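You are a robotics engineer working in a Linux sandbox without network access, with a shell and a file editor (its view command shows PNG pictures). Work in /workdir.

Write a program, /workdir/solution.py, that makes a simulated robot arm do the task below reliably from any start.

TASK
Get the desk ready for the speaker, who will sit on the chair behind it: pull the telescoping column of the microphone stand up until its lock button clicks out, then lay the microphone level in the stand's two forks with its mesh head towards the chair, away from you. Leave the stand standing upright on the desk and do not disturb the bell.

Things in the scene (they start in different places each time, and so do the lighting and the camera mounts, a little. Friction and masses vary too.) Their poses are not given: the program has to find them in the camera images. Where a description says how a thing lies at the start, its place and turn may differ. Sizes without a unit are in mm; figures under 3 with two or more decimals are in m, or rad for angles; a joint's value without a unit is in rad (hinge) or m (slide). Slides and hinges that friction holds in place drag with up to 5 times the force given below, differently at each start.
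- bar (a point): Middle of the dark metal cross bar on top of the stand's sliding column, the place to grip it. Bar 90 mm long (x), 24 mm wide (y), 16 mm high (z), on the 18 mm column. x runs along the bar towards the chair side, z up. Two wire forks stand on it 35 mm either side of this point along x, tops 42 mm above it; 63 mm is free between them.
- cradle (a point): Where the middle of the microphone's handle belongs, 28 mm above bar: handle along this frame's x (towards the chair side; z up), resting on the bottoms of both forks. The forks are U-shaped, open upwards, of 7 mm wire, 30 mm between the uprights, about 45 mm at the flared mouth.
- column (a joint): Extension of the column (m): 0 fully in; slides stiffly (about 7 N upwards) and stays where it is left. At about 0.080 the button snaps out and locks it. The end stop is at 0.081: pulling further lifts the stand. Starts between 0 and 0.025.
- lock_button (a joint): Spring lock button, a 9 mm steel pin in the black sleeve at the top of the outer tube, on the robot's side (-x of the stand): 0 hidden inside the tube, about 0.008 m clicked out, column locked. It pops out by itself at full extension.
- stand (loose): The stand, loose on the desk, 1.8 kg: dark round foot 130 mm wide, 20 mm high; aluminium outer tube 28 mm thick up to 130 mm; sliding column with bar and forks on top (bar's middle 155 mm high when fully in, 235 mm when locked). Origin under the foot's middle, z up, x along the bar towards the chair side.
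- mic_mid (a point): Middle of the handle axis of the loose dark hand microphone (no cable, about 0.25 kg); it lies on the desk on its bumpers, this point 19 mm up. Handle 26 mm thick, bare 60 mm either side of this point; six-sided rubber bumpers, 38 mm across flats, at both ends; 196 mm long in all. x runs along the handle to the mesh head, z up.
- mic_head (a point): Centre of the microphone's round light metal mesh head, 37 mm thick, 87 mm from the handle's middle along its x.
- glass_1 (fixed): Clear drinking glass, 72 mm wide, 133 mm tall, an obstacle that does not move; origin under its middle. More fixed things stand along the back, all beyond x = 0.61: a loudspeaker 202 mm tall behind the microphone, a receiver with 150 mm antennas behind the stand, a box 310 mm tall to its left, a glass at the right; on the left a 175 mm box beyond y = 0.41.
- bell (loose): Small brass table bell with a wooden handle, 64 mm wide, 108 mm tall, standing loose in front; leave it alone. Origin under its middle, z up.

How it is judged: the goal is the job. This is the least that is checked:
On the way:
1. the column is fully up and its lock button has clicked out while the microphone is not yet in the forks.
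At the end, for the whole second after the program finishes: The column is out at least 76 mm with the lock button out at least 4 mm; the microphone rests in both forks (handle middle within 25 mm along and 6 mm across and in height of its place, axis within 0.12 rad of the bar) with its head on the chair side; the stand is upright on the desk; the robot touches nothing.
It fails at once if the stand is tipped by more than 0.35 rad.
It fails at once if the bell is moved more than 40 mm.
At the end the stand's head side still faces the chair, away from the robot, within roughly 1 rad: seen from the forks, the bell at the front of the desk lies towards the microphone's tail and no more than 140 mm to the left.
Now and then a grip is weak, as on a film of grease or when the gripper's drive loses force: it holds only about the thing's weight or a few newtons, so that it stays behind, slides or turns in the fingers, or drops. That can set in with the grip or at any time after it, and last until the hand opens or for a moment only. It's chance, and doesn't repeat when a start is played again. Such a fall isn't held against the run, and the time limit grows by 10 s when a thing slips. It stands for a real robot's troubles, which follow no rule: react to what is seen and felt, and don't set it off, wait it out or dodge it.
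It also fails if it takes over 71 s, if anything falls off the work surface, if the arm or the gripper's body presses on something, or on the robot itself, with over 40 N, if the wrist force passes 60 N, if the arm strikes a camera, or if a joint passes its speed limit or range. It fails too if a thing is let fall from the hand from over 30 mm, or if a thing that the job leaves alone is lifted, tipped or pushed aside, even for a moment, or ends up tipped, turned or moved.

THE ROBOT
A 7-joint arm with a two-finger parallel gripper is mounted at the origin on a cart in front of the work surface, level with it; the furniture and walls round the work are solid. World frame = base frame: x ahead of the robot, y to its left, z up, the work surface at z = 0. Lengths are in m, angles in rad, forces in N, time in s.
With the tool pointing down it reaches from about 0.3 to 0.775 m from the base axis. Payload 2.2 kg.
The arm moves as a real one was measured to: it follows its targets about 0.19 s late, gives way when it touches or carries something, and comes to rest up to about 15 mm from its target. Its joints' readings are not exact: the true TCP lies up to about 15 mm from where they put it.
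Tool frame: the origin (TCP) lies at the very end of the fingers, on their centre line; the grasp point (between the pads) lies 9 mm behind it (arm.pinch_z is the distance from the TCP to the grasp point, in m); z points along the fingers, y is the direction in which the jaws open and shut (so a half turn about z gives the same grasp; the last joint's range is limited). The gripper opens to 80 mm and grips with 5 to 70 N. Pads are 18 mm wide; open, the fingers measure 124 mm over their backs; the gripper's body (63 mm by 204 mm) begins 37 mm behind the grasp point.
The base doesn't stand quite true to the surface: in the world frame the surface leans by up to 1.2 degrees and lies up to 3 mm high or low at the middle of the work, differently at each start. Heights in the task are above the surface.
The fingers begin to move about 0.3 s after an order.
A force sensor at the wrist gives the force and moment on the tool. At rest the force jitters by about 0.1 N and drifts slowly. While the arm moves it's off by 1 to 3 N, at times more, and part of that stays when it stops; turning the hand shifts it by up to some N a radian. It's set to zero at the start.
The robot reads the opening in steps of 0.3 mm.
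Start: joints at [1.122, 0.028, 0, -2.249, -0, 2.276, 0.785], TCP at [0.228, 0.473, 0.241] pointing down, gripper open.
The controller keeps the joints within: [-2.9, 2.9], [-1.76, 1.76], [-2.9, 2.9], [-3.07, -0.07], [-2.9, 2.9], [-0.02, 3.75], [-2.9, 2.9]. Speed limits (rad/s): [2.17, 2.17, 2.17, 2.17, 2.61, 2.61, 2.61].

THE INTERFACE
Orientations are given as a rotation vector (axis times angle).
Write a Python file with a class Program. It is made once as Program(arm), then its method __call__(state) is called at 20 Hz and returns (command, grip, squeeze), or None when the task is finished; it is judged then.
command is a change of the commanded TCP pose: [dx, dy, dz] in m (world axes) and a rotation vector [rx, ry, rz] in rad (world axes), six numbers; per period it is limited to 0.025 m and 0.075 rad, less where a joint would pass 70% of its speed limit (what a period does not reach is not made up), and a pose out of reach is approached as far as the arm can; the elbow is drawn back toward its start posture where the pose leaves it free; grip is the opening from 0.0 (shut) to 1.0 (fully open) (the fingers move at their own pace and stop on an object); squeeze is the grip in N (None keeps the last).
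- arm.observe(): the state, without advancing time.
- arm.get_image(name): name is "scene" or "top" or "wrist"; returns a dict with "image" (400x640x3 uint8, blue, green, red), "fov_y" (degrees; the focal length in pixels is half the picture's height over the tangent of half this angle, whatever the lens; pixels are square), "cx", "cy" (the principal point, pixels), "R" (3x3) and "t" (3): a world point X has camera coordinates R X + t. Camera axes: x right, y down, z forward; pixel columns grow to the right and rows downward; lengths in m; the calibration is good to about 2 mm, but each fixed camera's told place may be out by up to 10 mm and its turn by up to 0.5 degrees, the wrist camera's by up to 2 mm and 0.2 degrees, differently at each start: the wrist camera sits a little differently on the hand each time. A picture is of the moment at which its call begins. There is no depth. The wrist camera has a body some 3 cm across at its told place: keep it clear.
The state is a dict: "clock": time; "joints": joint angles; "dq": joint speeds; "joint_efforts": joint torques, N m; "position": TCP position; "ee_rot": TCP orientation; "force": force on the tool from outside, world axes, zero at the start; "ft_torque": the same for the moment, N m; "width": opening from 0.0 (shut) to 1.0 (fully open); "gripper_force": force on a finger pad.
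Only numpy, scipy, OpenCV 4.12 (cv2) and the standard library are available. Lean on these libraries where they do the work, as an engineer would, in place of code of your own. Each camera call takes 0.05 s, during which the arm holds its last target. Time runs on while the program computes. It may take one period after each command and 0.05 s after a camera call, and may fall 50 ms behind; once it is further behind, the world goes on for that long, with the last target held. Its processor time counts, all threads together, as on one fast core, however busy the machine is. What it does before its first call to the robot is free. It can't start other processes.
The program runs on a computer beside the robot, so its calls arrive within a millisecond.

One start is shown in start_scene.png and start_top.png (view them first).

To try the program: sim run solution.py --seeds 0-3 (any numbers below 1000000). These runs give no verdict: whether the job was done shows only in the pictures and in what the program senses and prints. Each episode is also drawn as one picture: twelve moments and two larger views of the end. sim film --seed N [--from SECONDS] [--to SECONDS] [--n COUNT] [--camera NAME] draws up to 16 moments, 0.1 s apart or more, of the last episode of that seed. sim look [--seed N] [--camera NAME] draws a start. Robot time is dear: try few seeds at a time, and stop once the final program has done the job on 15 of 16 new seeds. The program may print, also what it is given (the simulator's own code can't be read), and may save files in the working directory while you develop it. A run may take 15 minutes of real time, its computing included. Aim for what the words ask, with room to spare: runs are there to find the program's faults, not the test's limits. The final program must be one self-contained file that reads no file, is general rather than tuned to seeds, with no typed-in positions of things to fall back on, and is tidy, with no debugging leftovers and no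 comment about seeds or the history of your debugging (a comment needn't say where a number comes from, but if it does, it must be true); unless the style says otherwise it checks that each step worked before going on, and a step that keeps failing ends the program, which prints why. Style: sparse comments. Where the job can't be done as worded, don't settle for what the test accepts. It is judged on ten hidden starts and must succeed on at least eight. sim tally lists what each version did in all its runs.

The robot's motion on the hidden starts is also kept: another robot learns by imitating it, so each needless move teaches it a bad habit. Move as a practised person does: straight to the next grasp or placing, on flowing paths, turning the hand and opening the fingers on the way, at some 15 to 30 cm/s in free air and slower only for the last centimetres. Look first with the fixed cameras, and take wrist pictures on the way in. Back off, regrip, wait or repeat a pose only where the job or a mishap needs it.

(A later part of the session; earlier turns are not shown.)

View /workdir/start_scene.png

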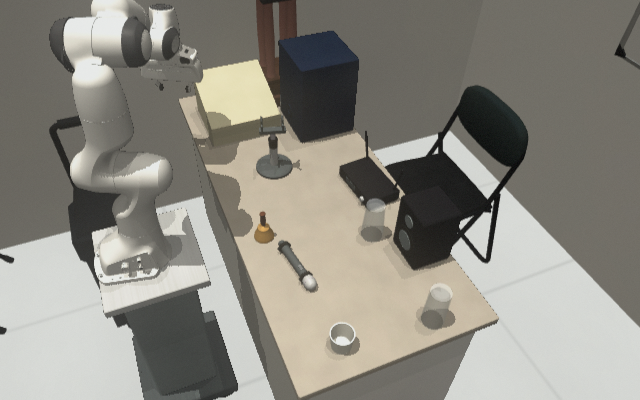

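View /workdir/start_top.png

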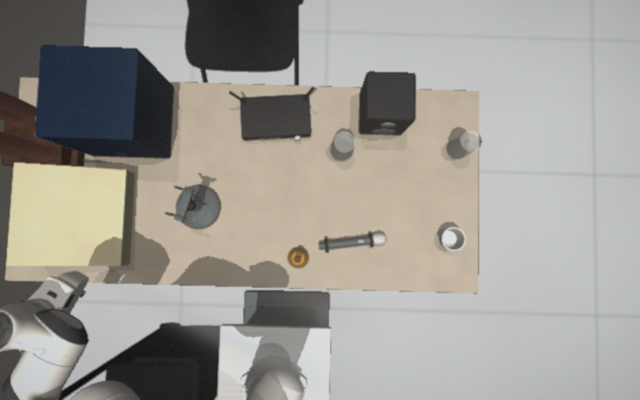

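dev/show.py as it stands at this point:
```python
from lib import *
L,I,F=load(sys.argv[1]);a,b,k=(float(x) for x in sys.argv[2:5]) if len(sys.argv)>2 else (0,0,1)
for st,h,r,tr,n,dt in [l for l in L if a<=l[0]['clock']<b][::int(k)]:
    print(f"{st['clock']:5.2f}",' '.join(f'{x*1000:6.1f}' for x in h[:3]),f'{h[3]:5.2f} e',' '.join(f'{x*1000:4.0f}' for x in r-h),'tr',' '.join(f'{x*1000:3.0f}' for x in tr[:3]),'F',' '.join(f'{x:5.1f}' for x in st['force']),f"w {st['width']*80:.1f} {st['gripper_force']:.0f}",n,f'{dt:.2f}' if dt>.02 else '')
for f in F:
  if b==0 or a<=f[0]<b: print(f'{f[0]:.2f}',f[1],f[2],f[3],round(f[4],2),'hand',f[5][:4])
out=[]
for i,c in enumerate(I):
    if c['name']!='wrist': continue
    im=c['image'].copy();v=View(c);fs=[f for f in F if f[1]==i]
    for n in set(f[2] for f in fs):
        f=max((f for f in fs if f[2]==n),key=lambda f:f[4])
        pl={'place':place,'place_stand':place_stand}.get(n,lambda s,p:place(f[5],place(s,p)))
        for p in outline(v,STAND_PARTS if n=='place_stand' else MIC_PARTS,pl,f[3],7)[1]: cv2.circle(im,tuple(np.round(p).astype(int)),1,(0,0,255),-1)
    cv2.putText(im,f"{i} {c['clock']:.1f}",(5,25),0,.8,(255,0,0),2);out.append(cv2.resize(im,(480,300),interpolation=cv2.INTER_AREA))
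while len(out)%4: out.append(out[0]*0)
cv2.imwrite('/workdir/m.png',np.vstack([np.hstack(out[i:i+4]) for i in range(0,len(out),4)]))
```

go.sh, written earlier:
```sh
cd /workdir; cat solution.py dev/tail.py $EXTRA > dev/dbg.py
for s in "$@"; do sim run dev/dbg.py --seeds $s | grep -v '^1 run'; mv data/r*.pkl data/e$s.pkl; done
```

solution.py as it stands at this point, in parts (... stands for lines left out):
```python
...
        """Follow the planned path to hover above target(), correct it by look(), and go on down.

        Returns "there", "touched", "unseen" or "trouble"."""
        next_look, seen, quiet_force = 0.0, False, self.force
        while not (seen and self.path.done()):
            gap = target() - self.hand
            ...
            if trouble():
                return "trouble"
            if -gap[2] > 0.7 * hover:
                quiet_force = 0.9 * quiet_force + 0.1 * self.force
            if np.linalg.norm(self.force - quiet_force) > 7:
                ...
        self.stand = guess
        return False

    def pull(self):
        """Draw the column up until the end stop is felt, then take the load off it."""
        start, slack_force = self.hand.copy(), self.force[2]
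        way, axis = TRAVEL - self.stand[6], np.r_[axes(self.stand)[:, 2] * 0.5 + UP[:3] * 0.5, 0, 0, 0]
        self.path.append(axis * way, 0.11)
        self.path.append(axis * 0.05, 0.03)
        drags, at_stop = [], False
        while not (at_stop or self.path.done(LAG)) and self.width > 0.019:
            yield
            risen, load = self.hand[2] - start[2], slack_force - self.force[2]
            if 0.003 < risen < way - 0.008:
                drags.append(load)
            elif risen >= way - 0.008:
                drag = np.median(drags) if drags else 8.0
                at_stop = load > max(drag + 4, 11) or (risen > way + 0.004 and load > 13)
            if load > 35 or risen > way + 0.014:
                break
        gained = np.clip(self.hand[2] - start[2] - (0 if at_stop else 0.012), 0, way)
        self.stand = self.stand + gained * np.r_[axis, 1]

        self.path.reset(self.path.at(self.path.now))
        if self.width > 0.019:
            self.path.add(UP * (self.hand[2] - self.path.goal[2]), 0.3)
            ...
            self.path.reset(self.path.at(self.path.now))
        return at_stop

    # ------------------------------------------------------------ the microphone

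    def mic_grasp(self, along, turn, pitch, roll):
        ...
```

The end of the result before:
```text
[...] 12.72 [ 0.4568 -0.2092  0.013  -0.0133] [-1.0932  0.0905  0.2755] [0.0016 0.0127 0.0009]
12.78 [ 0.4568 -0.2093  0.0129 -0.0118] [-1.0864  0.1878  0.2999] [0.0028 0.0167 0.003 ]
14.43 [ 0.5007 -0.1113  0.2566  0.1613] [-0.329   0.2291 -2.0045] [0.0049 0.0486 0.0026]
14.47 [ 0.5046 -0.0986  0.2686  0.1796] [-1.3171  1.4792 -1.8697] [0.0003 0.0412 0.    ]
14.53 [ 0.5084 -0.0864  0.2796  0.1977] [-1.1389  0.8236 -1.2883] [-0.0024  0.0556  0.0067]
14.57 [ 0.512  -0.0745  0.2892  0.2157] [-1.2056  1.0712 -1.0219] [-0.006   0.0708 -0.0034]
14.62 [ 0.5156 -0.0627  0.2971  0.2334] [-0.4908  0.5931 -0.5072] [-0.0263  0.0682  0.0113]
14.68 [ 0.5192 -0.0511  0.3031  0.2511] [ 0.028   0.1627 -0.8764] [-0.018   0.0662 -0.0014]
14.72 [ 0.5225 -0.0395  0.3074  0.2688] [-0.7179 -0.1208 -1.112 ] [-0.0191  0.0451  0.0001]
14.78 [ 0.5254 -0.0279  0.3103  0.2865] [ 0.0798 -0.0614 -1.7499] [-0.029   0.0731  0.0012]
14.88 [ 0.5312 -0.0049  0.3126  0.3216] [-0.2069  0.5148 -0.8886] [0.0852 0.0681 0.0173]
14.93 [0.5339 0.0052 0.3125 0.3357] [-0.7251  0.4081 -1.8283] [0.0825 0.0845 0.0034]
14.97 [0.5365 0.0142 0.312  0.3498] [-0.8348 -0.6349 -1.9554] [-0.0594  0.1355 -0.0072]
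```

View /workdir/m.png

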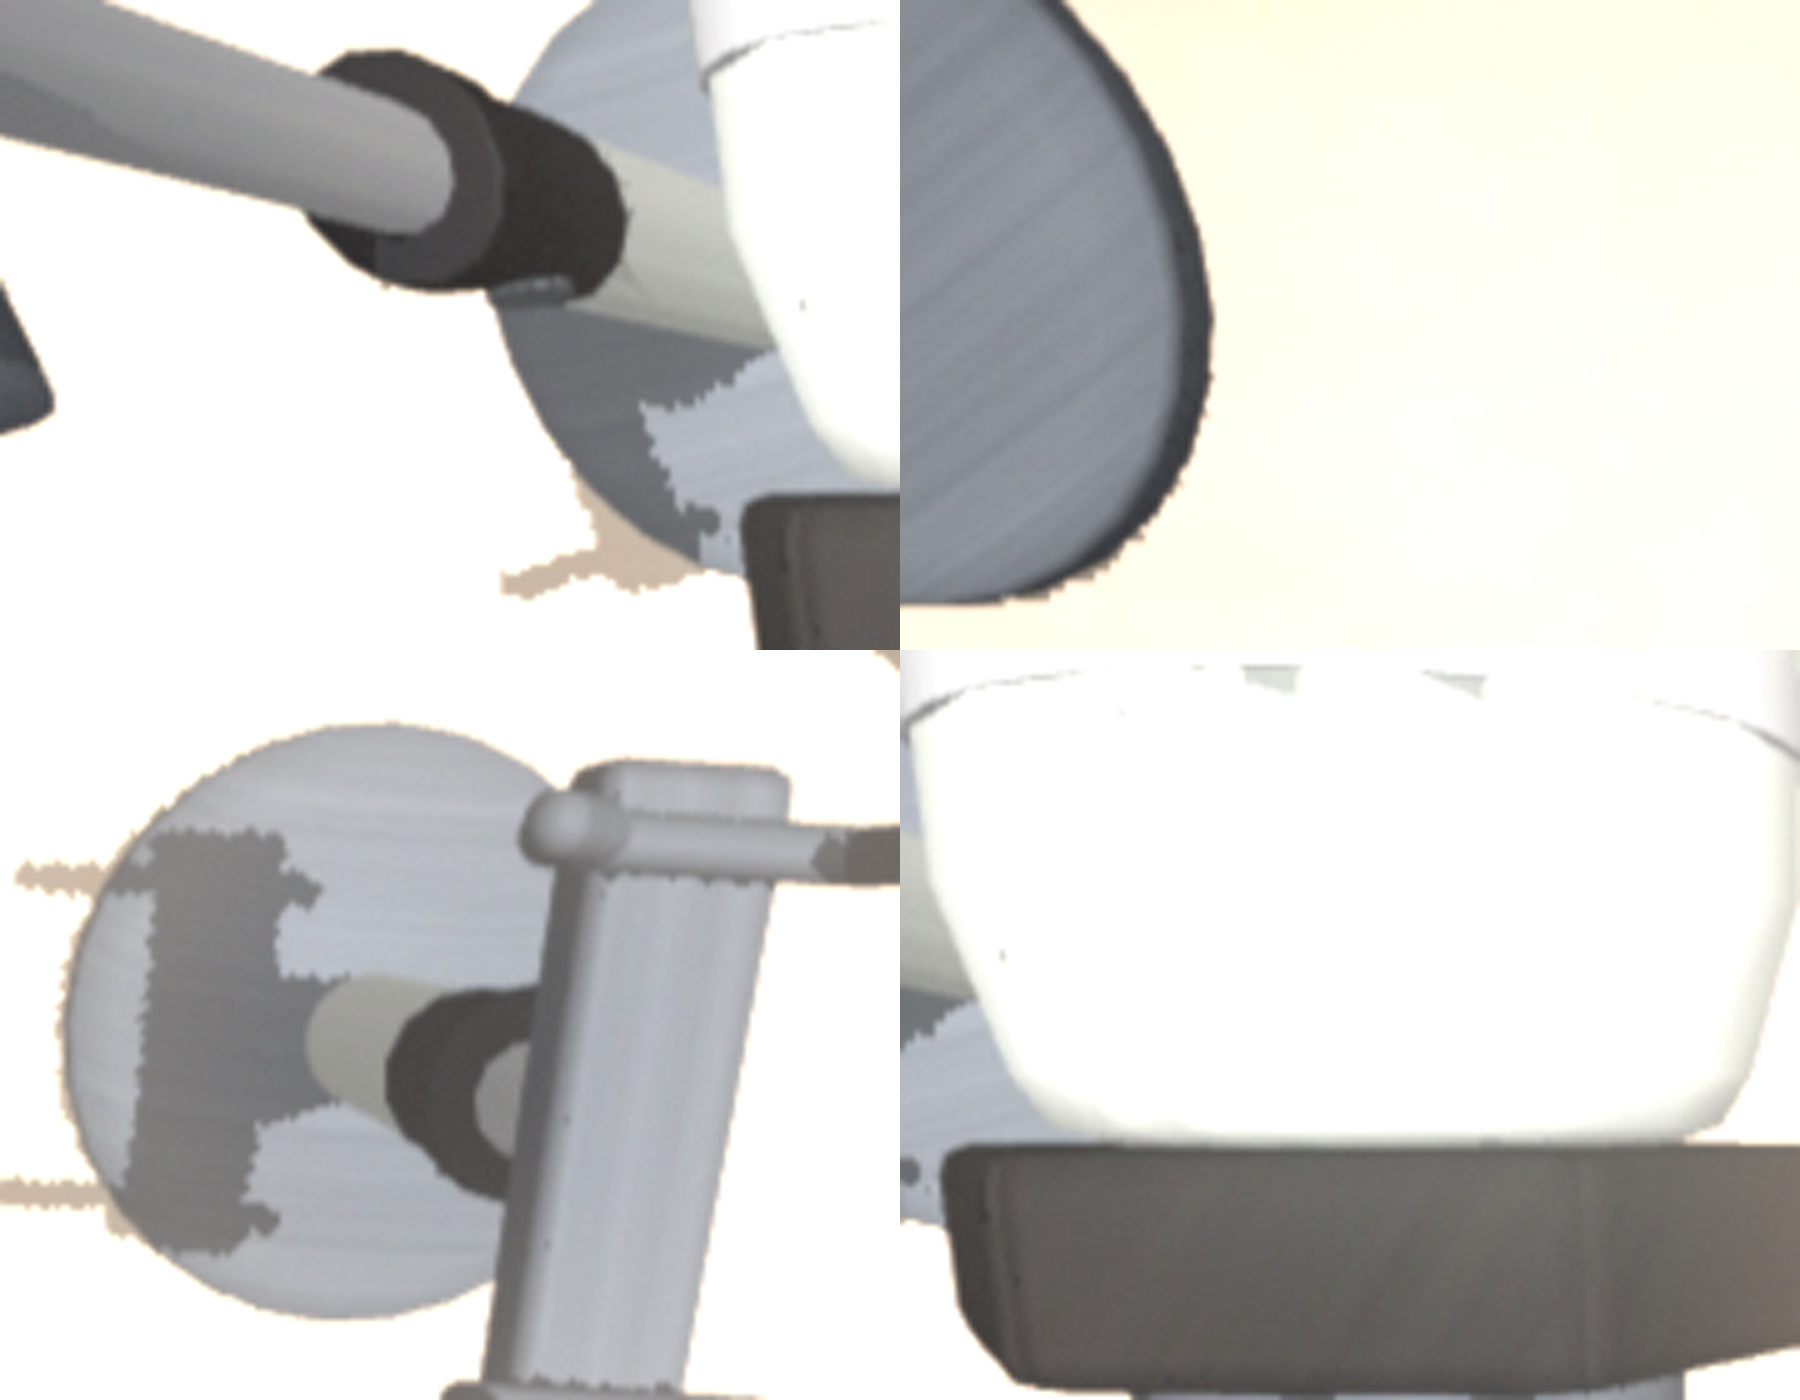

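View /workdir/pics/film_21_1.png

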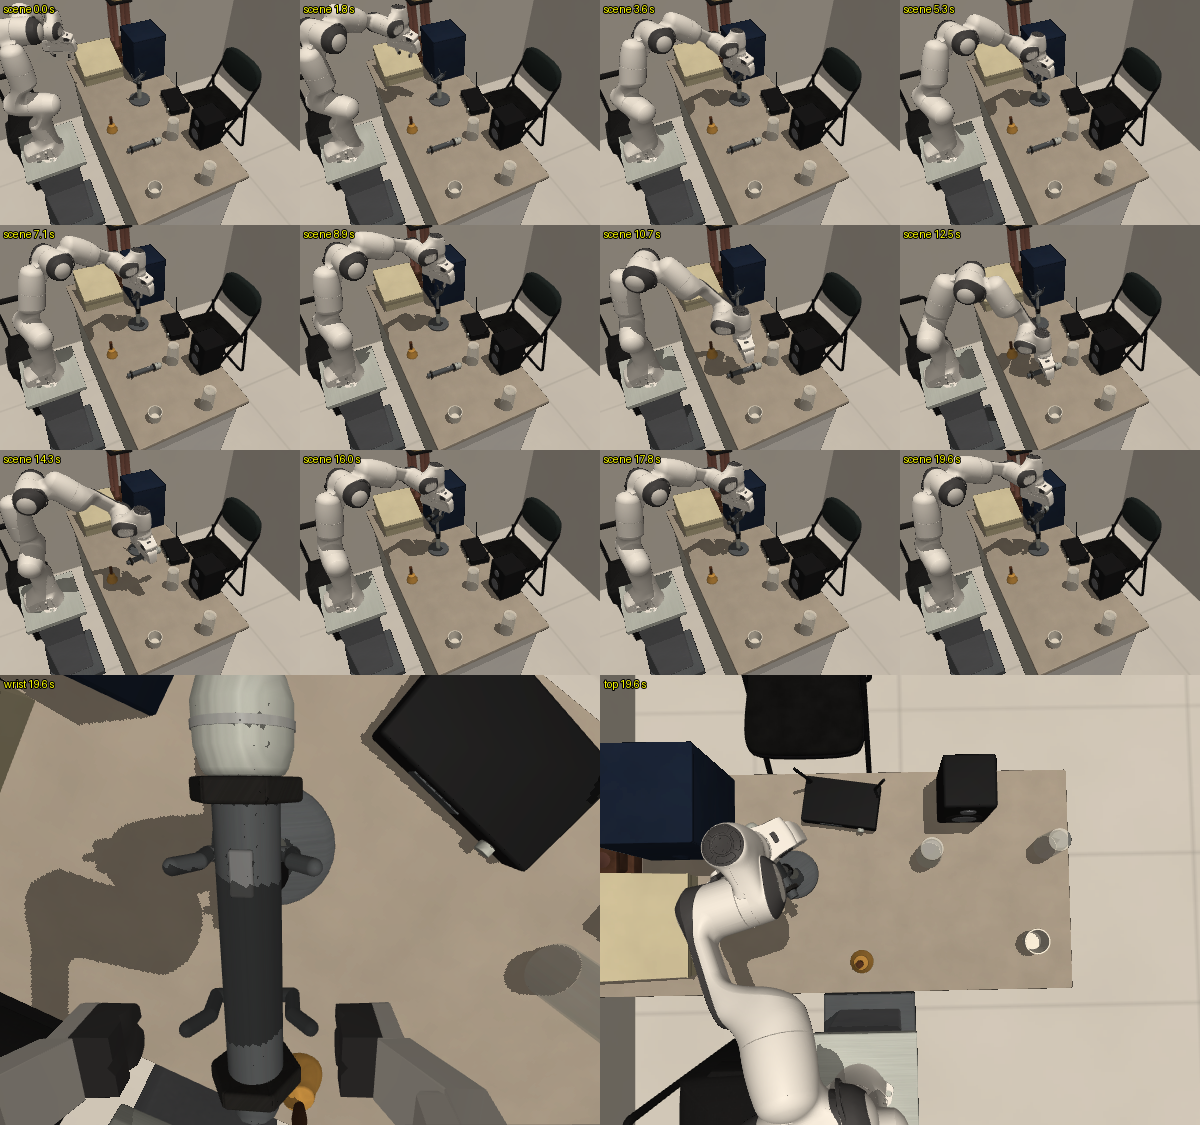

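```bash
cd /workdir; python3 - <<'E'
s=open('solution.py').read()
a=s.index("    def pull(self)");b=s.index("    # ------------------------------------------------------------ the microphone")
s=s[:a]+'''    def pull(self):
        """Draw the column up until the end stop is felt, then take the load off it."""
        start, slack_force = self.hand.copy(), self.free_force[2]
        way, axis = TRAVEL - self.stand[6], np.r_[axes(self.stand)[:, 2], 0, 0, 0]
        loads, speed, at_stop = [], 0.0, False
        while not at_stop and self.width > 0.019:
            left, load = way - (self.hand[2] - start[2]), slack_force - self.force[2]
            if left < -0.025 or load > 35:
                break
            speed = min(speed + 0.025, np.clip(3 * left, 0.03, 0.15))
            self.path.reset(self.path.goal + axis * speed * PERIOD)
            yield
        at_stop = True
        self.path.add(UP * (self.hand[2] - self.path.goal[2]), 0.6)
        self.path.add(-UP * 0.08, 3.0, 0.3)
        yield from self.wait_for(lambda: slack_force - self.force[2] < 6, 3.5)
        self.path.reset(self.path.at(self.path.now))
        self.stand = self.stand + (self.hand[2] - start[2]) * np.r_[axis, 1]
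        return at_stop

'''+s[b:]
s=s.replace("next_look, seen, quiet_force = 0.0, False, self.force","next_look, seen, self.free_force = 0.0, False, self.force").replace("quiet_force","self.free_force")
open('solution.py','w').write(s)
E
cat > dev/x1.py <<'E'
def _f(s,r):
    if (s.stage().endswith('pull') and len(s.log)%8==0) or (s.stage()=='pick_mic/approach' and len(s.log)%4==0 and s.hand[2]>.28): s.arm.get_image('wrist')
    return r
Program.fault=_f
E
EXTRA=dev/x1.py bash dev/go.sh 0 2; for s in 0 2; do python3 dev/show.py $s 3.5 9.5 2 | cut -c1-170;  python3 dev/show.py $s | grep -v placer; done
```

View /workdir/m.png

```text
seed 0: ran (39.91 s, 0.06 s of it while the program computed)
  peaks (forces smoothed over 0.04 s; joint_speed as a share of its limit): {'wrist_N': 22.45, 'joint_speed': 0.6}
  printed:
    Done: the column is locked and the microphone lies in the forks.
    grasp [0.005  3.1416 0.     0.    ] stand [ 0.6186  0.0884  0.244  -0.551  -0.0183 -0.004   0.094 ]
seed 0 drawn, picture: /workdir/pics/film_22_0.png
seed 2: ran (27.07 s, 0.07 s of it while the program computed)
  peaks (forces smoothed over 0.04 s; joint_speed as a share of its limit): {'wrist_N': 20.76, 'joint_speed': 0.41}
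  printed:
    Done: the column is locked and the microphone lies in the forks.
    grasp [0.005 0.    0.    0.   ] stand [ 0.5651  0.1778  0.2399 -0.498  -0.0204  0.0005  0.0951]
seed 2 drawn, picture: /workdir/pics/film_23_2.png
 3.51  627.1   90.5  236.9 -0.61 e   -0    0  -17   25   -5   14 tr   0   0   0 F   1.1  -1.3  -0.1 w 60.1 0 raise_column/approach 0.05
 3.66  626.1   90.5  226.8 -0.60 e    1    1  -18   18   -6   12 tr   0   0   0 F   0.7  -2.0  -0.5 w 60.1 0 raise_column/approach 
 3.76  625.8   90.5  219.8 -0.60 e    1    1  -20   16   -6   12 tr   0   0  -0 F   1.1  -1.7   0.3 w 60.1 0 raise_column/approach 
 3.86  625.7   90.8  211.3 -0.59 e    1    1  -18   14   -6   11 tr   0   0  -0 F   0.9  -1.8   0.2 w 60.1 0 raise_column/approach 
 3.96  625.5   91.2  202.4 -0.59 e    1    1  -13   13   -6   11 tr   0   0  -0 F   0.8  -1.5  -0.3 w 60.1 0 raise_column/approach 
 4.06  625.4   91.7  195.0 -0.59 e    1    0   -7   11   -7   11 tr   0   0  -1 F   0.9  -1.6  -0.0 w 60.1 0 raise_column/approach 
 4.16  625.5   92.1  190.3 -0.59 e    1   -0   -3   11   -9   10 tr   0   0  -1 F   1.0  -2.2  -0.5 w 60.1 0 raise_column/grip/wait_for 
 4.26  625.8   92.4  188.4 -0.59 e    1   -0   -1   11  -10    9 tr   1   0  -1 F   1.3  -1.8  -0.3 w 60.1 0 raise_column/grip 
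 4.36  626.3   92.6  188.2 -0.59 e    0   -1   -1   10  -10    6 tr   1   0  -1 F   1.0  -1.6  -0.4 w 60.1 0 raise_column/grip 
 4.46  626.8   92.8  188.2 -0.59 e   -0   -1   -1   10  -10    2 tr   1   0  -1 F   1.0  -1.7  -0.2 w 60.1 0 raise_column/grip 
 4.56  627.4   92.8  188.1 -0.59 e   -1   -1   -1    9   -9   -0 tr   1  -0  -1 F   1.2  -1.5  -0.1 w 57.8 0 raise_column/grip 
 4.66  627.8   92.7  187.9 -0.58 e   -1   -1   -1    7   -8   -1 tr   0  -0  -1 F   0.9  -1.8   0.0 w 49.3 0 raise_column/grip 
 4.76  628.0   92.6  187.6 -0.58 e   -1   -1   -0    4   -6   -2 tr   0  -0  -1 F   0.8  -1.8  -0.2 w 39.5 0 raise_column/grip 
 4.86  628.0   92.5  187.1 -0.58 e   -1   -0    0    2   -5   -2 tr   0  -0  -1 F   0.8  -1.8  -0.2 w 29.4 0 raise_column/grip 
 4.96  628.6   93.2  187.0 -0.58 e   -2   -1    0   -2   -2   -3 tr   0  -0  -1 F   0.6  -1.5   2.2 w 23.4 70 raise_column/grip 
 5.06  628.6   93.2  187.0 -0.57 e   -2   -1    2   -3   -2   -4 tr   0  -0  -1 F   0.8  -1.0   2.0 w 23.4 70 raise_column/pull 
 5.21  628.6   93.1  187.0 -0.57 e   -2   -1    8   -5   -2   -4 tr   0  -0  -1 F   1.2  -0.9   1.4 w 23.4 70 raise_column/pull 
 5.31  628.6   93.1  187.1 -0.57 e   -2   -1   19   -6   -2   -4 tr   0  -0  -1 F   1.8  -0.9  -1.0 w 23.4 70 raise_column/pull 
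 5.41  628.6   93.1  187.2 -0.57 e   -2   -1   32   -8   -1   -3 tr   0  -0  -1 F   1.9  -0.8  -5.6 w 23.4 70 raise_column/pull 
 5.51  628.7   93.2  187.4 -0.57 e   -3   -1   44  -10   -1   -3 tr   0  -0  -1 F   1.6  -1.3 -11.2 w 23.4 70 raise_column/pull 
 5.66  627.5   93.2  188.3 -0.56 e   -2   -0   56  -14   -3    1 tr   0  -0  -1 F   1.4  -1.4 -16.3 w 23.4 70 raise_column/pull 
 5.76  626.2   93.1  191.4 -0.56 e   -0   -0   65  -16   -6    4 tr   0  -0  -1 F   1.4  -1.7 -16.9 w 23.4 70 raise_column/pull 
 5.86  625.3   93.0  198.6 -0.56 e    0   -0   68  -18   -9    6 tr   0  -0  -1 F   1.2  -1.6 -17.2 w 23.4 70 raise_column/pull 
 5.96  624.7   93.0  209.5 -0.56 e    1    0   64  -20  -11    7 tr   0  -0  -1 F   1.2  -1.5 -16.8 w 23.4 70 raise_column/pull 
 6.11  624.4   92.9  226.6 -0.56 e    1    0   51  -22  -12    6 tr   0  -0  -1 F   1.0  -1.5 -15.8 w 23.4 70 raise_column/pull 
 6.21  624.0   92.7  234.3 -0.55 e    1    0   46  -23  -11    4 tr   0  -0  -1 F   0.7  -2.0 -15.6 w 23.4 70 raise_column/pull 
 6.31  623.7   92.6  238.6 -0.55 e    2    1   45  -24  -10    3 tr   0  -0  -1 F   0.5  -1.8 -15.9 w 23.4 70 raise_column/pull 
 6.41  623.6   92.5  241.2 -0.55 e    2    1   45  -24  -10    3 tr   0  -0  -1 F   0.7  -1.8 -14.5 w 23.4 70 raise_column/pull 
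 6.56  623.6   92.4  245.2 -0.55 e    2    1   44  -26  -11    3 tr   0  -0  -1 F   0.9  -1.9 -17.1 w 23.4 70 raise_column/pull 
 6.66  623.2   92.6  245.4 -0.55 e    2    1   47  -26  -13    4 tr   0  -0  -1 F   1.0  -1.2 -17.6 w 23.4 70 raise_column/pull 
 6.76  622.6   93.1  245.6 -0.55 e    3    0   50  -27  -16    6 tr   0  -0  -1 F   0.6  -1.3 -17.8 w 23.4 70 raise_column/pull 
 6.86  622.5   93.5  246.8 -0.55 e    3   -0   51  -27  -17    7 tr   0  -0  -1 F   0.5  -1.3 -18.1 w 23.4 70 raise_column/pull 
 7.01  623.1   93.7  250.9 -0.55 e    2   -0   50  -27  -18    7 tr   0  -0  -1 F   0.8  -1.5 -17.6 w 23.4 70 raise_column/pull 
 7.11  623.5   93.6  254.0 -0.55 e    2   -0   50  -27  -17    6 tr   0  -0  -1 F   0.7  -1.0 -17.6 w 23.4 70 raise_column/pull 
 7.21  623.8   93.6  257.0 -0.55 e    1   -0   47  -27  -16    6 tr   0  -0  -1 F   0.9  -1.3 -17.6 w 23.4 70 raise_column/pull/wait_for 
 7.31  623.8   93.5  259.6 -0.55 e    1   -0   40  -27  -16    6 tr   0  -0  -1 F   1.2  -1.5 -17.3 w 23.4 70 raise_column/pull/wait_for 
 7.41  623.8   93.6  260.6 -0.55 e    1   -0   27  -27  -16    5 tr   0  -0  -1 F   0.9  -1.5 -16.8 w 23.4 70 raise_column/pull/wait_for 
 7.51  623.1   93.6  259.2 -0.55 e    2   -0   13  -27  -18    6 tr   0  -0  -1 F   1.6  -0.9 -16.4 w 23.4 70 raise_column/pull/wait_for 
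 7.61  621.1   93.3  253.4 -0.55 e    4    0    6  -26  -24   11 tr   0  -0  -1 F   1.4  -1.4 -15.8 w 23.4 70 raise_column/pull/wait_for 
 7.71  618.9   92.4  242.9 -0.55 e    6    1   11  -26  -29   16 tr   0  -0  -1 F  -6.7  -1.8   4.5 w 23.4 70 raise_column/release/wait_for 
 7.81  619.4   92.8  242.6 -0.55 e    6    1   12  -25  -26   13 tr   0  -0  -1 F  -1.9  -1.7  -5.0 w 23.4 70 raise_column/release/wait_for 
 7.91  619.8   92.9  242.2 -0.55 e    5    0   12  -25  -25   11 tr   0  -0  -1 F  -1.5  -1.4  -5.4 w 23.4 70 raise_column/release/wait_for 
 8.01  620.2   93.0  242.1 -0.55 e    5    0   12  -25  -23   10 tr   0  -0  -1 F  -1.5  -1.7  -5.1 w 23.4 70 raise_column/release/wait_for 
 8.11  621.1   92.4  243.0 -0.55 e    4    1   11  -25  -19    8 tr   0  -0  -1 F   1.2  -1.7  -0.3 w 29.4 0 raise_column/release/wait_for 
 8.21  623.1   92.3  245.8 -0.55 e    2    1    8  -24  -12    0 tr   0  -0  -1 F   0.6  -1.5   0.4 w 39.0 0 raise_column/wait_for 
 8.31  623.6   92.4  248.1 -0.55 e    1    1    7  -24   -9   -3 tr   1  -0   1 F   0.7  -1.8   0.3 w 48.8 0 raise_column/wait_for 
 8.41  623.8   92.7  249.7 -0.56 e    1    1   12  -22   -7   -4 tr   1   0   2 F   0.6  -1.8  -0.0 w 57.8 0 raise_column/wait_for 
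 8.51  624.8   93.1  252.5 -0.56 e    0    0   23  -19   -2   -6 tr   1   0   2 F   0.8  -1.1  -0.8 w 59.8 0 raise_column/wait_for 
 8.61  627.3   93.8  259.2 -0.56 e   -2   -0   35  -16    8  -13 tr   1   0   2 F   1.0  -2.2  -1.5 w 60.1 0 raise_column/wait_for 
 8.71  628.9   94.5  271.9 -0.56 e   -4   -1   42  -14   12  -16 tr   1   0   2 F   1.0  -2.2  -0.5 w 60.1 0 raise_column/wait_for 
 8.91  629.3   94.6  310.8 -0.56 e   -5   -5   21    5   16  -21 tr   1   0   2 F   1.0  -2.1   1.5 w 60.1 0 pick_mic/approach 
 9.01  628.6   93.7  323.9 -0.56 e   -8  -14   14   52   21  -24 tr   1   0   2 F   0.9  -1.4   1.0 w 60.1 0 pick_mic/approach 
 9.16  626.6   86.1  334.5 -0.53 e  -13  -28    4  122   25  -20 tr   1   0   2 F   1.1  -0.8   0.5 w 60.1 0 pick_mic/approach 
 9.26  626.3   76.0  338.0 -0.49 e  -20  -41    0  189   27  -19 tr   1   0   2 F   1.2  -0.5   0.7 w 60.1 0 pick_mic/approach 
 9.41  621.9   48.2  337.8 -0.36 e  -24  -42    0  195   26   -9 tr   1   0   2 F   0.7  -1.3   1.0 w 60.1 0 pick_mic/approach 
3.51 5 place_stand [ 0.6267  0.092   0.1892 -0.5775 -0.018  -0.0022  0.0378] 1.0 hand [ 0.6271  0.0905  0.2369 -0.6083]
8.76 11 place_stand [ 0.6155  0.0917  0.2439 -0.5512 -0.0165 -0.0037  0.0941] 0.72 hand [ 0.6292  0.0947  0.2807 -0.5635]
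2.46 2 place_stand [ 0.6316  0.0902  0.1762 -0.6874 -0.0093 -0.0013  0.0239] 0.87 hand [ 0.5605  0.1574  0.3019 -0.3849]
2.81 3 place_stand [ 0.6272  0.09    0.1883 -0.5922 -0.0209 -0.0004  0.0364] 0.99 hand [ 0.6122  0.1087  0.2994 -0.6149]
3.16 4 place_stand [ 0.6268  0.0911  0.1889 -0.5814 -0.0187 -0.0022  0.0375] 1.0 hand [ 0.6275  0.0849  0.2645 -0.6652]
3.51 5 place_stand [ 0.6267  0.092   0.1892 -0.5775 -0.018  -0.0022  0.0378] 1.0 hand [ 0.6271  0.0905  0.2369 -0.6083]
8.76 11 place_stand [ 0.6155  0.0917  0.2439 -0.5512 -0.0165 -0.0037  0.0941] 0.72 hand [ 0.6292  0.0947  0.2807 -0.5635]
9.96 17 place [ 0.5549 -0.1477  0.0251 -2.5803 -0.0204 -0.0021] 0.95 hand [ 0.5819 -0.073   0.3035  0.1637]
10.31 18 place [ 0.5545 -0.1441  0.0248 -2.575  -0.0283 -0.0025] 0.98 hand [ 0.5557 -0.1334  0.2299  0.4632]
10.66 19 place [ 0.5548 -0.1407  0.0242 -2.5684 -0.0307  0.0045] 0.97 hand [ 0.549  -0.1527  0.1523  0.5518]
11.01 20 place [ 0.5557 -0.1383  0.0245 -2.565  -0.0246  0.0135] 0.94 hand [ 0.5477 -0.1456  0.0844  0.5662]
11.36 21 place [ 0.5558 -0.1374  0.0243 -2.5639 -0.0183  0.0197] 0.92 hand [ 0.5458 -0.1426  0.0559  0.572 ]
15.51 22 place [ 0.6151  0.092   0.2719 -0.5512 -0.0165  0.0236] 0.0 hand [ 0.566  -0.1429  0.0822  0.5913]
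16.71 25 place [ 0.5562 -0.1433  0.024  -2.5645 -0.0304 -0.0006] 0.94 hand [ 0.555  -0.1398  0.1704  0.5861]
17.11 26 place [ 0.5562 -0.1431  0.0237 -2.564  -0.0355  0.0014] 0.93 hand [ 0.5526 -0.1412  0.1686  0.5783]
17.46 27 place [ 0.5565 -0.1417  0.0237 -2.5614 -0.0368  0.0037] 0.95 hand [ 0.5453 -0.1445  0.1325  0.5724]
17.86 28 place [ 0.557  -0.1393  0.0239 -2.5582 -0.0274  0.0088] 0.94 hand [ 0.5403 -0.1439  0.0662  0.5735]
22.11 29 place [ 0.6151  0.092   0.2719 -0.5512 -0.0165  0.0084] 0.0 hand [ 0.5659 -0.144   0.0803  0.5818]
23.31 32 place [ 0.558  -0.1453  0.0241 -2.5661 -0.0318 -0.0013] 0.92 hand [ 0.5553 -0.1404  0.1707  0.5827]
23.66 33 place [ 0.5579 -0.1452  0.0237 -2.5659 -0.0371 -0.0013] 0.93 hand [ 0.5535 -0.1421  0.1695  0.5762]
24.06 34 place [ 0.5582 -0.1436  0.0236 -2.5638 -0.0382  0.0008] 0.94 hand [ 0.5469 -0.1465  0.1321  0.5681]
24.41 35 place [ 0.5586 -0.1416  0.0238 -2.5599 -0.0316  0.0046] 0.93 hand [ 0.5424 -0.146   0.0706  0.5691]
28.81 36 place [ 0.6151  0.092   0.2719 -0.5512 -0.0165  0.0048] 0.0 hand [ 0.5704 -0.1472  0.0855  0.5814]
30.01 39 place [ 0.5604 -0.1469  0.0241 -2.5633 -0.0298 -0.0017] 0.92 hand [ 0.5595 -0.144   0.1702  0.5814]
30.36 40 place [ 0.5605 -0.1468  0.0238 -2.5633 -0.036  -0.0011] 0.93 hand [ 0.5583 -0.1438  0.1691  0.5813]
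30.71 41 place [ 0.5607 -0.1457  0.0237 -2.5617 -0.0369 -0.0001] 0.94 hand [ 0.5508 -0.1447  0.1424  0.5769]
31.11 42 place [ 0.5612 -0.1433  0.0239 -2.5582 -0.0304  0.0064] 0.95 hand [ 0.546  -0.1438  0.0712  0.577 ]
35.71 46 place_stand [ 0.6179  0.0901  0.2427 -0.5452 -0.0184 -0.0081  0.0944] 0.59 hand [0.6071 0.057  0.3203 2.2937]
36.06 47 place_stand [ 0.6186  0.0884  0.244  -0.551  -0.0183 -0.004   0.094 ] 0.94 hand [0.6148 0.0893 0.3135 2.5517]
38.56 48 place [ 0.6209  0.0884  0.2728 -0.5554 -0.0352  0.1135] 0.52 hand [0.618  0.0833 0.3291 2.5842]
 3.52  575.8  171.1  192.9 -0.48 e    0    4  -17  -15    1   19 tr   0   1  -0 F  -0.1  -0.3   0.3 w 60.1 0 raise_column/approach 
 3.62  575.5  171.6  185.0 -0.48 e    0    4  -12  -14    1   19 tr   0   1  -0 F  -0.4  -0.9  -0.1 w 60.1 0 raise_column/approach 
 3.73  575.3  172.2  178.4 -0.48 e    0    3   -7  -15    0   19 tr   0   1  -1 F  -0.8  -0.4   0.0 w 60.1 0 raise_column/approach 
 3.83  575.3  172.8  174.2 -0.48 e    0    3   -3  -15   -1   19 tr   0   2  -1 F  -0.5  -0.1   0.1 w 60.1 0 raise_column/grip/wait_for 
 3.92  575.5  173.2  172.5 -0.48 e    0    2   -1  -14   -2   17 tr   0   2  -1 F  -0.4  -0.0   0.2 w 60.1 0 raise_column/grip 
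 4.03  575.9  173.7  172.3 -0.48 e   -0    2   -1  -12   -2   14 tr   0   2  -1 F  -0.3  -0.4   0.0 w 60.1 0 raise_column/grip 
 4.12  576.3  174.1  172.3 -0.48 e   -1    2   -1  -10   -2   11 tr   0   3  -2 F  -0.5  -0.5   0.3 w 60.1 0 raise_column/grip 
 4.22  576.7  174.6  172.3 -0.48 e   -1    1   -1   -7   -2    8 tr  -0   3  -2 F  -0.3  -0.2   0.3 w 57.8 0 raise_column/grip 
 4.33  576.9  175.1  172.1 -0.49 e   -1    1   -1   -5   -1    5 tr  -0   3  -2 F  -0.1  -0.4   0.1 w 49.3 0 raise_column/grip 
 4.42  576.9  175.6  171.7 -0.49 e   -1    0   -0   -3   -2    2 tr  -0   3  -2 F  -0.4  -0.3   0.5 w 39.5 0 raise_column/grip 
 4.53  576.7  175.9  171.2 -0.49 e   -1   -0    0   -1   -2    0 tr  -1   3  -2 F  -0.2  -0.1   0.3 w 29.4 0 raise_column/grip 
 4.62  577.0  176.8  171.2 -0.49 e   -1   -1    0    0   -1   -3 tr  -1   3  -2 F  -1.0  -1.2   3.9 w 23.4 70 raise_column/grip 
 4.72  577.0  176.8  171.2 -0.49 e   -1   -1    1    1   -2   -4 tr  -1   3  -2 F  -0.9  -0.7   3.5 w 23.4 70 raise_column/pull 
 4.88  577.0  176.8  171.2 -0.49 e   -1   -1    8    1   -4   -5 tr  -1   3  -2 F  -0.6  -0.6   3.0 w 23.4 70 raise_column/pull 
 4.97  577.0  176.8  171.2 -0.49 e   -2   -1   19    1   -5   -6 tr  -1   3  -2 F   0.2  -0.4   0.2 w 23.4 70 raise_column/pull 
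 5.08  577.1  176.8  171.4 -0.49 e   -2   -1   34    2   -5   -7 tr  -1   3  -2 F   1.6   0.1  -4.8 w 23.4 70 raise_column/pull 
 5.17  577.1  176.8  171.6 -0.49 e   -2   -1   48    3   -6   -8 tr  -1   3  -2 F   0.7  -0.4 -11.3 w 23.4 70 raise_column/pull 
 5.33  575.5  176.9  172.7 -0.50 e   -1   -1   62    6  -12   -5 tr  -1   3  -2 F   0.1  -0.2 -16.2 w 23.4 70 raise_column/pull 
 5.42  573.8  177.5  176.6 -0.50 e    0   -1   73    6  -16   -3 tr  -1   3  -2 F  -0.4   0.2 -17.1 w 23.4 70 raise_column/pull 
 5.53  572.7  178.3  186.3 -0.50 e    1   -2   77    6  -20   -1 tr  -1   3  -2 F  -1.4  -0.1 -17.5 w 23.4 70 raise_column/pull 
 5.62  572.2  179.0  200.5 -0.50 e    2   -3   72    6  -24   -0 tr  -1   3  -2 F  -0.6   0.0 -16.8 w 23.4 70 raise_column/pull 
 5.78  571.8  179.7  222.2 -0.50 e    2   -3   53    7  -24   -3 tr  -1   3  -2 F  -0.3  -0.3 -15.3 w 23.4 70 raise_column/pull 
 5.88  571.4  179.6  231.6 -0.50 e    2   -3   47    7  -23   -6 tr  -1   3  -2 F  -0.3  -0.4 -15.4 w 23.4 70 raise_column/pull 
 5.97  571.0  179.3  236.7 -0.50 e    3   -3   45    7  -22   -7 tr  -1   3  -2 F  -0.6   0.2 -15.6 w 23.4 70 raise_column/pull 
 6.08  570.8  179.3  239.5 -0.50 e    3   -3   45    6  -21   -7 tr  -1   3  -2 F  -1.0   0.2 -14.0 w 23.4 70 raise_column/pull 
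 6.22  570.7  179.3  242.9 -0.50 e    3   -3   44    6  -22   -7 tr  -1   3  -2 F   0.0   0.1 -16.8 w 23.4 70 raise_column/pull 
 6.33  570.3  179.2  242.8 -0.50 e    3   -3   48    6  -24   -5 tr  -1   3  -2 F  -0.1  -0.0 -17.8 w 23.4 70 raise_column/pull 
 6.42  569.7  179.2  243.0 -0.50 e    4   -3   50    6  -27   -3 tr  -1   3  -2 F  -0.4  -0.3 -18.1 w 23.4 70 raise_column/pull 
 6.53  569.7  179.2  244.5 -0.50 e    4   -3   52    6  -28   -1 tr  -1   3  -2 F  -0.5  -0.4 -18.2 w 23.4 70 raise_column/pull 
 6.67  570.4  179.5  248.6 -0.50 e    3   -3   51    6  -28   -2 tr  -1   3  -2 F  -0.4   0.0 -17.8 w 23.4 70 raise_column/pull 
 6.78  570.7  179.6  251.6 -0.50 e    2   -3   51    6  -27   -3 tr  -1   3  -2 F  -0.0   0.3 -17.8 w 23.4 70 raise_column/pull 
 6.88  570.9  179.7  254.6 -0.50 e    2   -3   48    6  -27   -4 tr  -1   3  -2 F  -0.1  -0.1 -17.1 w 23.4 70 raise_column/pull/wait_for 
 6.97  570.9  179.7  257.3 -0.50 e    2   -3   41    6  -27   -4 tr  -1   3  -2 F  -0.5  -0.2 -17.1 w 23.4 70 raise_column/pull/wait_for 
 7.08  570.9  179.8  258.4 -0.50 e    2   -3   27    6  -27   -5 tr  -1   3  -2 F  -0.2   0.2 -16.6 w 23.4 70 raise_column/pull/wait_for 
 7.17  570.2  179.7  257.1 -0.50 e    3   -3   13    6  -29   -3 tr  -1   3  -2 F   0.5   0.6 -15.9 w 23.4 70 raise_column/pull/wait_for 
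 7.28  568.3  178.9  251.4 -0.50 e    5   -2    6    7  -34    2 tr  -1   3  -2 F   0.0  -0.7 -14.4 w 23.4 70 raise_column/pull/wait_for 
 7.38  566.2  177.9  240.7 -0.50 e    7   -1   11    7  -38    7 tr  -1   3  -2 F  -7.0  -0.6   5.1 w 23.4 70 raise_column/release/wait_for 
 7.47  566.6  179.4  239.6 -0.50 e    7   -3   12    7  -34    3 tr  -1   3  -2 F  -2.4  -0.2  -5.9 w 23.4 70 raise_column/release/wait_for 
 7.58  567.6  179.6  239.3 -0.50 e    6   -3   13    7  -29   -1 tr  -1   3  -2 F  -1.8   0.0  -5.9 w 23.4 70 raise_column/release/wait_for 
 7.67  567.9  179.4  239.4 -0.50 e    5   -3   12    8  -29   -2 tr  -1   3  -2 F  -2.2  -0.1  -5.3 w 23.4 70 raise_column/release/wait_for 
 7.78  569.4  179.6  241.0 -0.50 e    4   -3   11    8  -24   -7 tr  -1   3  -2 F  -0.5   0.2  -0.3 w 29.4 0 raise_column/release/wait_for 
 7.88  570.8  179.3  243.8 -0.50 e    2   -3    8    9  -20  -12 tr  -0   3  -1 F  -0.6  -0.6   0.2 w 39.0 0 raise_column/wait_for 
 7.97  571.3  179.0  245.6 -0.50 e    2   -2    7   10  -18  -14 tr   0   2   0 F  -0.5  -0.5   0.3 w 48.8 0 raise_column/wait_for 
 8.07  571.6  178.7  246.7 -0.50 e    2   -2   12    9  -16  -15 tr   0   2   1 F  -0.7  -0.2   0.3 w 57.8 0 raise_column/wait_for 
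 8.18  572.7  178.7  249.1 -0.50 e    0   -2   24    7  -11  -16 tr   0   2   1 F  -0.6  -0.6  -0.6 w 59.8 0 raise_column/wait_for 
 8.28  575.2  179.3  255.8 -0.49 e   -2   -3   36    4   -1  -22 tr   0   2   2 F  -0.6  -0.5  -0.9 w 60.1 0 raise_column/wait_for 
 8.38  576.6  179.9  268.6 -0.49 e   -3   -3   43    3    4  -23 tr   0   2   2 F  -0.7  -0.1  -1.2 w 60.1 0 raise_column/wait_for 
 8.47  577.1  180.1  287.5 -0.49 e   -4   -6   39    7    5  -24 tr   0   2   2 F   0.5  -0.9   0.1 w 60.1 0 pick_mic/approach 0.04
 8.62  576.9  178.9  317.4 -0.49 e   -6  -17   18   34    9  -28 tr   0   2   2 F  -0.2  -0.3   0.8 w 60.1 0 pick_mic/approach 
 8.78  575.5  172.2  332.9 -0.49 e   -9  -34    3   81   15  -30 tr   0   2   2 F  -0.7  -0.2   0.5 w 60.1 0 pick_mic/approach 
 8.88  575.9  162.5  336.5 -0.46 e  -13  -48   -1  109   17  -28 tr   0   2   2 F  -0.2   1.2   0.3 w 60.1 0 pick_mic/approach 
 9.03  575.8  132.0  335.6 -0.41 e  -18  -49    0  121   17  -20 tr   0   2   2 F  -0.8  -1.1  -0.3 w 60.1 0 pick_mic/approach 
 9.12  573.9  109.2  334.5 -0.37 e  -20  -51    1  132   15  -15 tr   0   2   2 F   0.3  -0.4  -0.3 w 60.1 0 pick_mic/approach 
 9.28  568.5   70.6  334.2 -0.29 e  -20  -43    2  129   11   -9 tr   0   2   2 F   0.1  -1.6  -0.7 w 60.1 0 pick_mic/approach 
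 9.38  564.2   48.8  334.9 -0.25 e  -19  -46    1  135   11   -8 tr   0   2   2 F  -0.1   0.2   0.4 w 60.1 0 pick_mic/approach 
8.47 11 place_stand [ 0.5646  0.1786  0.2415 -0.4979 -0.0188  0.0013  0.0951] 0.86 hand [ 0.5771  0.1801  0.2875 -0.4918]
2.12 2 place_stand [ 0.5797  0.1727  0.1736 -0.4944 -0.0234  0.0032  0.024 ] 0.9 hand [ 0.5135  0.2348  0.2916 -0.1343]
2.48 3 place_stand [ 0.5774  0.1725  0.1723 -0.4953 -0.0248  0.0011  0.0247] 0.98 hand [ 0.5668  0.1898  0.2896 -0.3792]
2.83 4 place_stand [ 0.5761  0.174   0.1718 -0.4934 -0.0228  0.0011  0.0249] 0.99 hand [ 0.579   0.1675  0.2594 -0.4699]
3.23 5 place_stand [ 0.5757  0.1757  0.1731 -0.4902 -0.021   0.0024  0.0252] 0.93 hand [ 0.5768  0.1702  0.2162 -0.475 ]
8.47 11 place_stand [ 0.5646  0.1786  0.2415 -0.4979 -0.0188  0.0013  0.0951] 0.86 hand [ 0.5771  0.1801  0.2875 -0.4918]
10.47 20 place [ 0.4913 -0.2862  0.0181  0.4549  0.0054 -0.0008] 0.95 hand [ 0.5099 -0.1988  0.3073  0.3007]
10.82 21 place [ 0.491  -0.2821  0.0174  0.4576  0.0033 -0.0016] 0.92 hand [ 0.499  -0.2593  0.2327  0.4297]
11.18 22 place [ 0.4925 -0.2775  0.0175  0.4631  0.0079 -0.0056] 0.9 hand [ 0.4932 -0.283   0.1462  0.4403]
11.53 23 place [ 0.494  -0.2751  0.0181  0.467   0.0117 -0.0152] 0.84 hand [ 0.4931 -0.2753  0.0774  0.4463]
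11.88 24 place [ 0.4945 -0.2742  0.018   0.4668  0.0045 -0.0287] 0.79 hand [ 0.4924 -0.2709  0.0492  0.4511]
15.97 25 place [ 0.5641  0.1789  0.2695 -0.4979 -0.0188 -0.0298] 0.0 hand [ 0.5115 -0.2791  0.076   0.4782]
17.23 28 place [ 0.4942 -0.2806  0.018   0.4589  0.0171  0.0011] 0.9 hand [ 0.5016 -0.2732  0.1701  0.4764]
17.62 29 place [ 0.494  -0.2805  0.0178  0.4594  0.0204  0.0025] 0.9 hand [ 0.4976 -0.2769  0.168   0.4616]
17.98 30 place [ 0.4949 -0.2788  0.0174  0.4619  0.0139  0.005 ] 0.87 hand [ 0.492  -0.276   0.1258  0.4593]
18.38 31 place [ 0.4957 -0.2765  0.0175  0.4646  0.0105 -0.0042] 0.8 hand [ 0.4875 -0.2729  0.0599  0.4628]
22.98 34 place_stand [ 0.5649  0.1772  0.2408 -0.4989 -0.0193  0.0026  0.0952] 1.0 hand [ 0.5588  0.1472  0.3204 -0.4268]
23.38 35 place_stand [ 0.5651  0.1778  0.2399 -0.498  -0.0204  0.0005  0.0951] 1.0 hand [ 0.5645  0.1755  0.2979 -0.4905]
25.73 36 place [ 0.5696  0.1749  0.2687 -0.5005 -0.0239 -0.0695] 0.62 hand [ 0.568   0.1746  0.3275 -0.4937]
```

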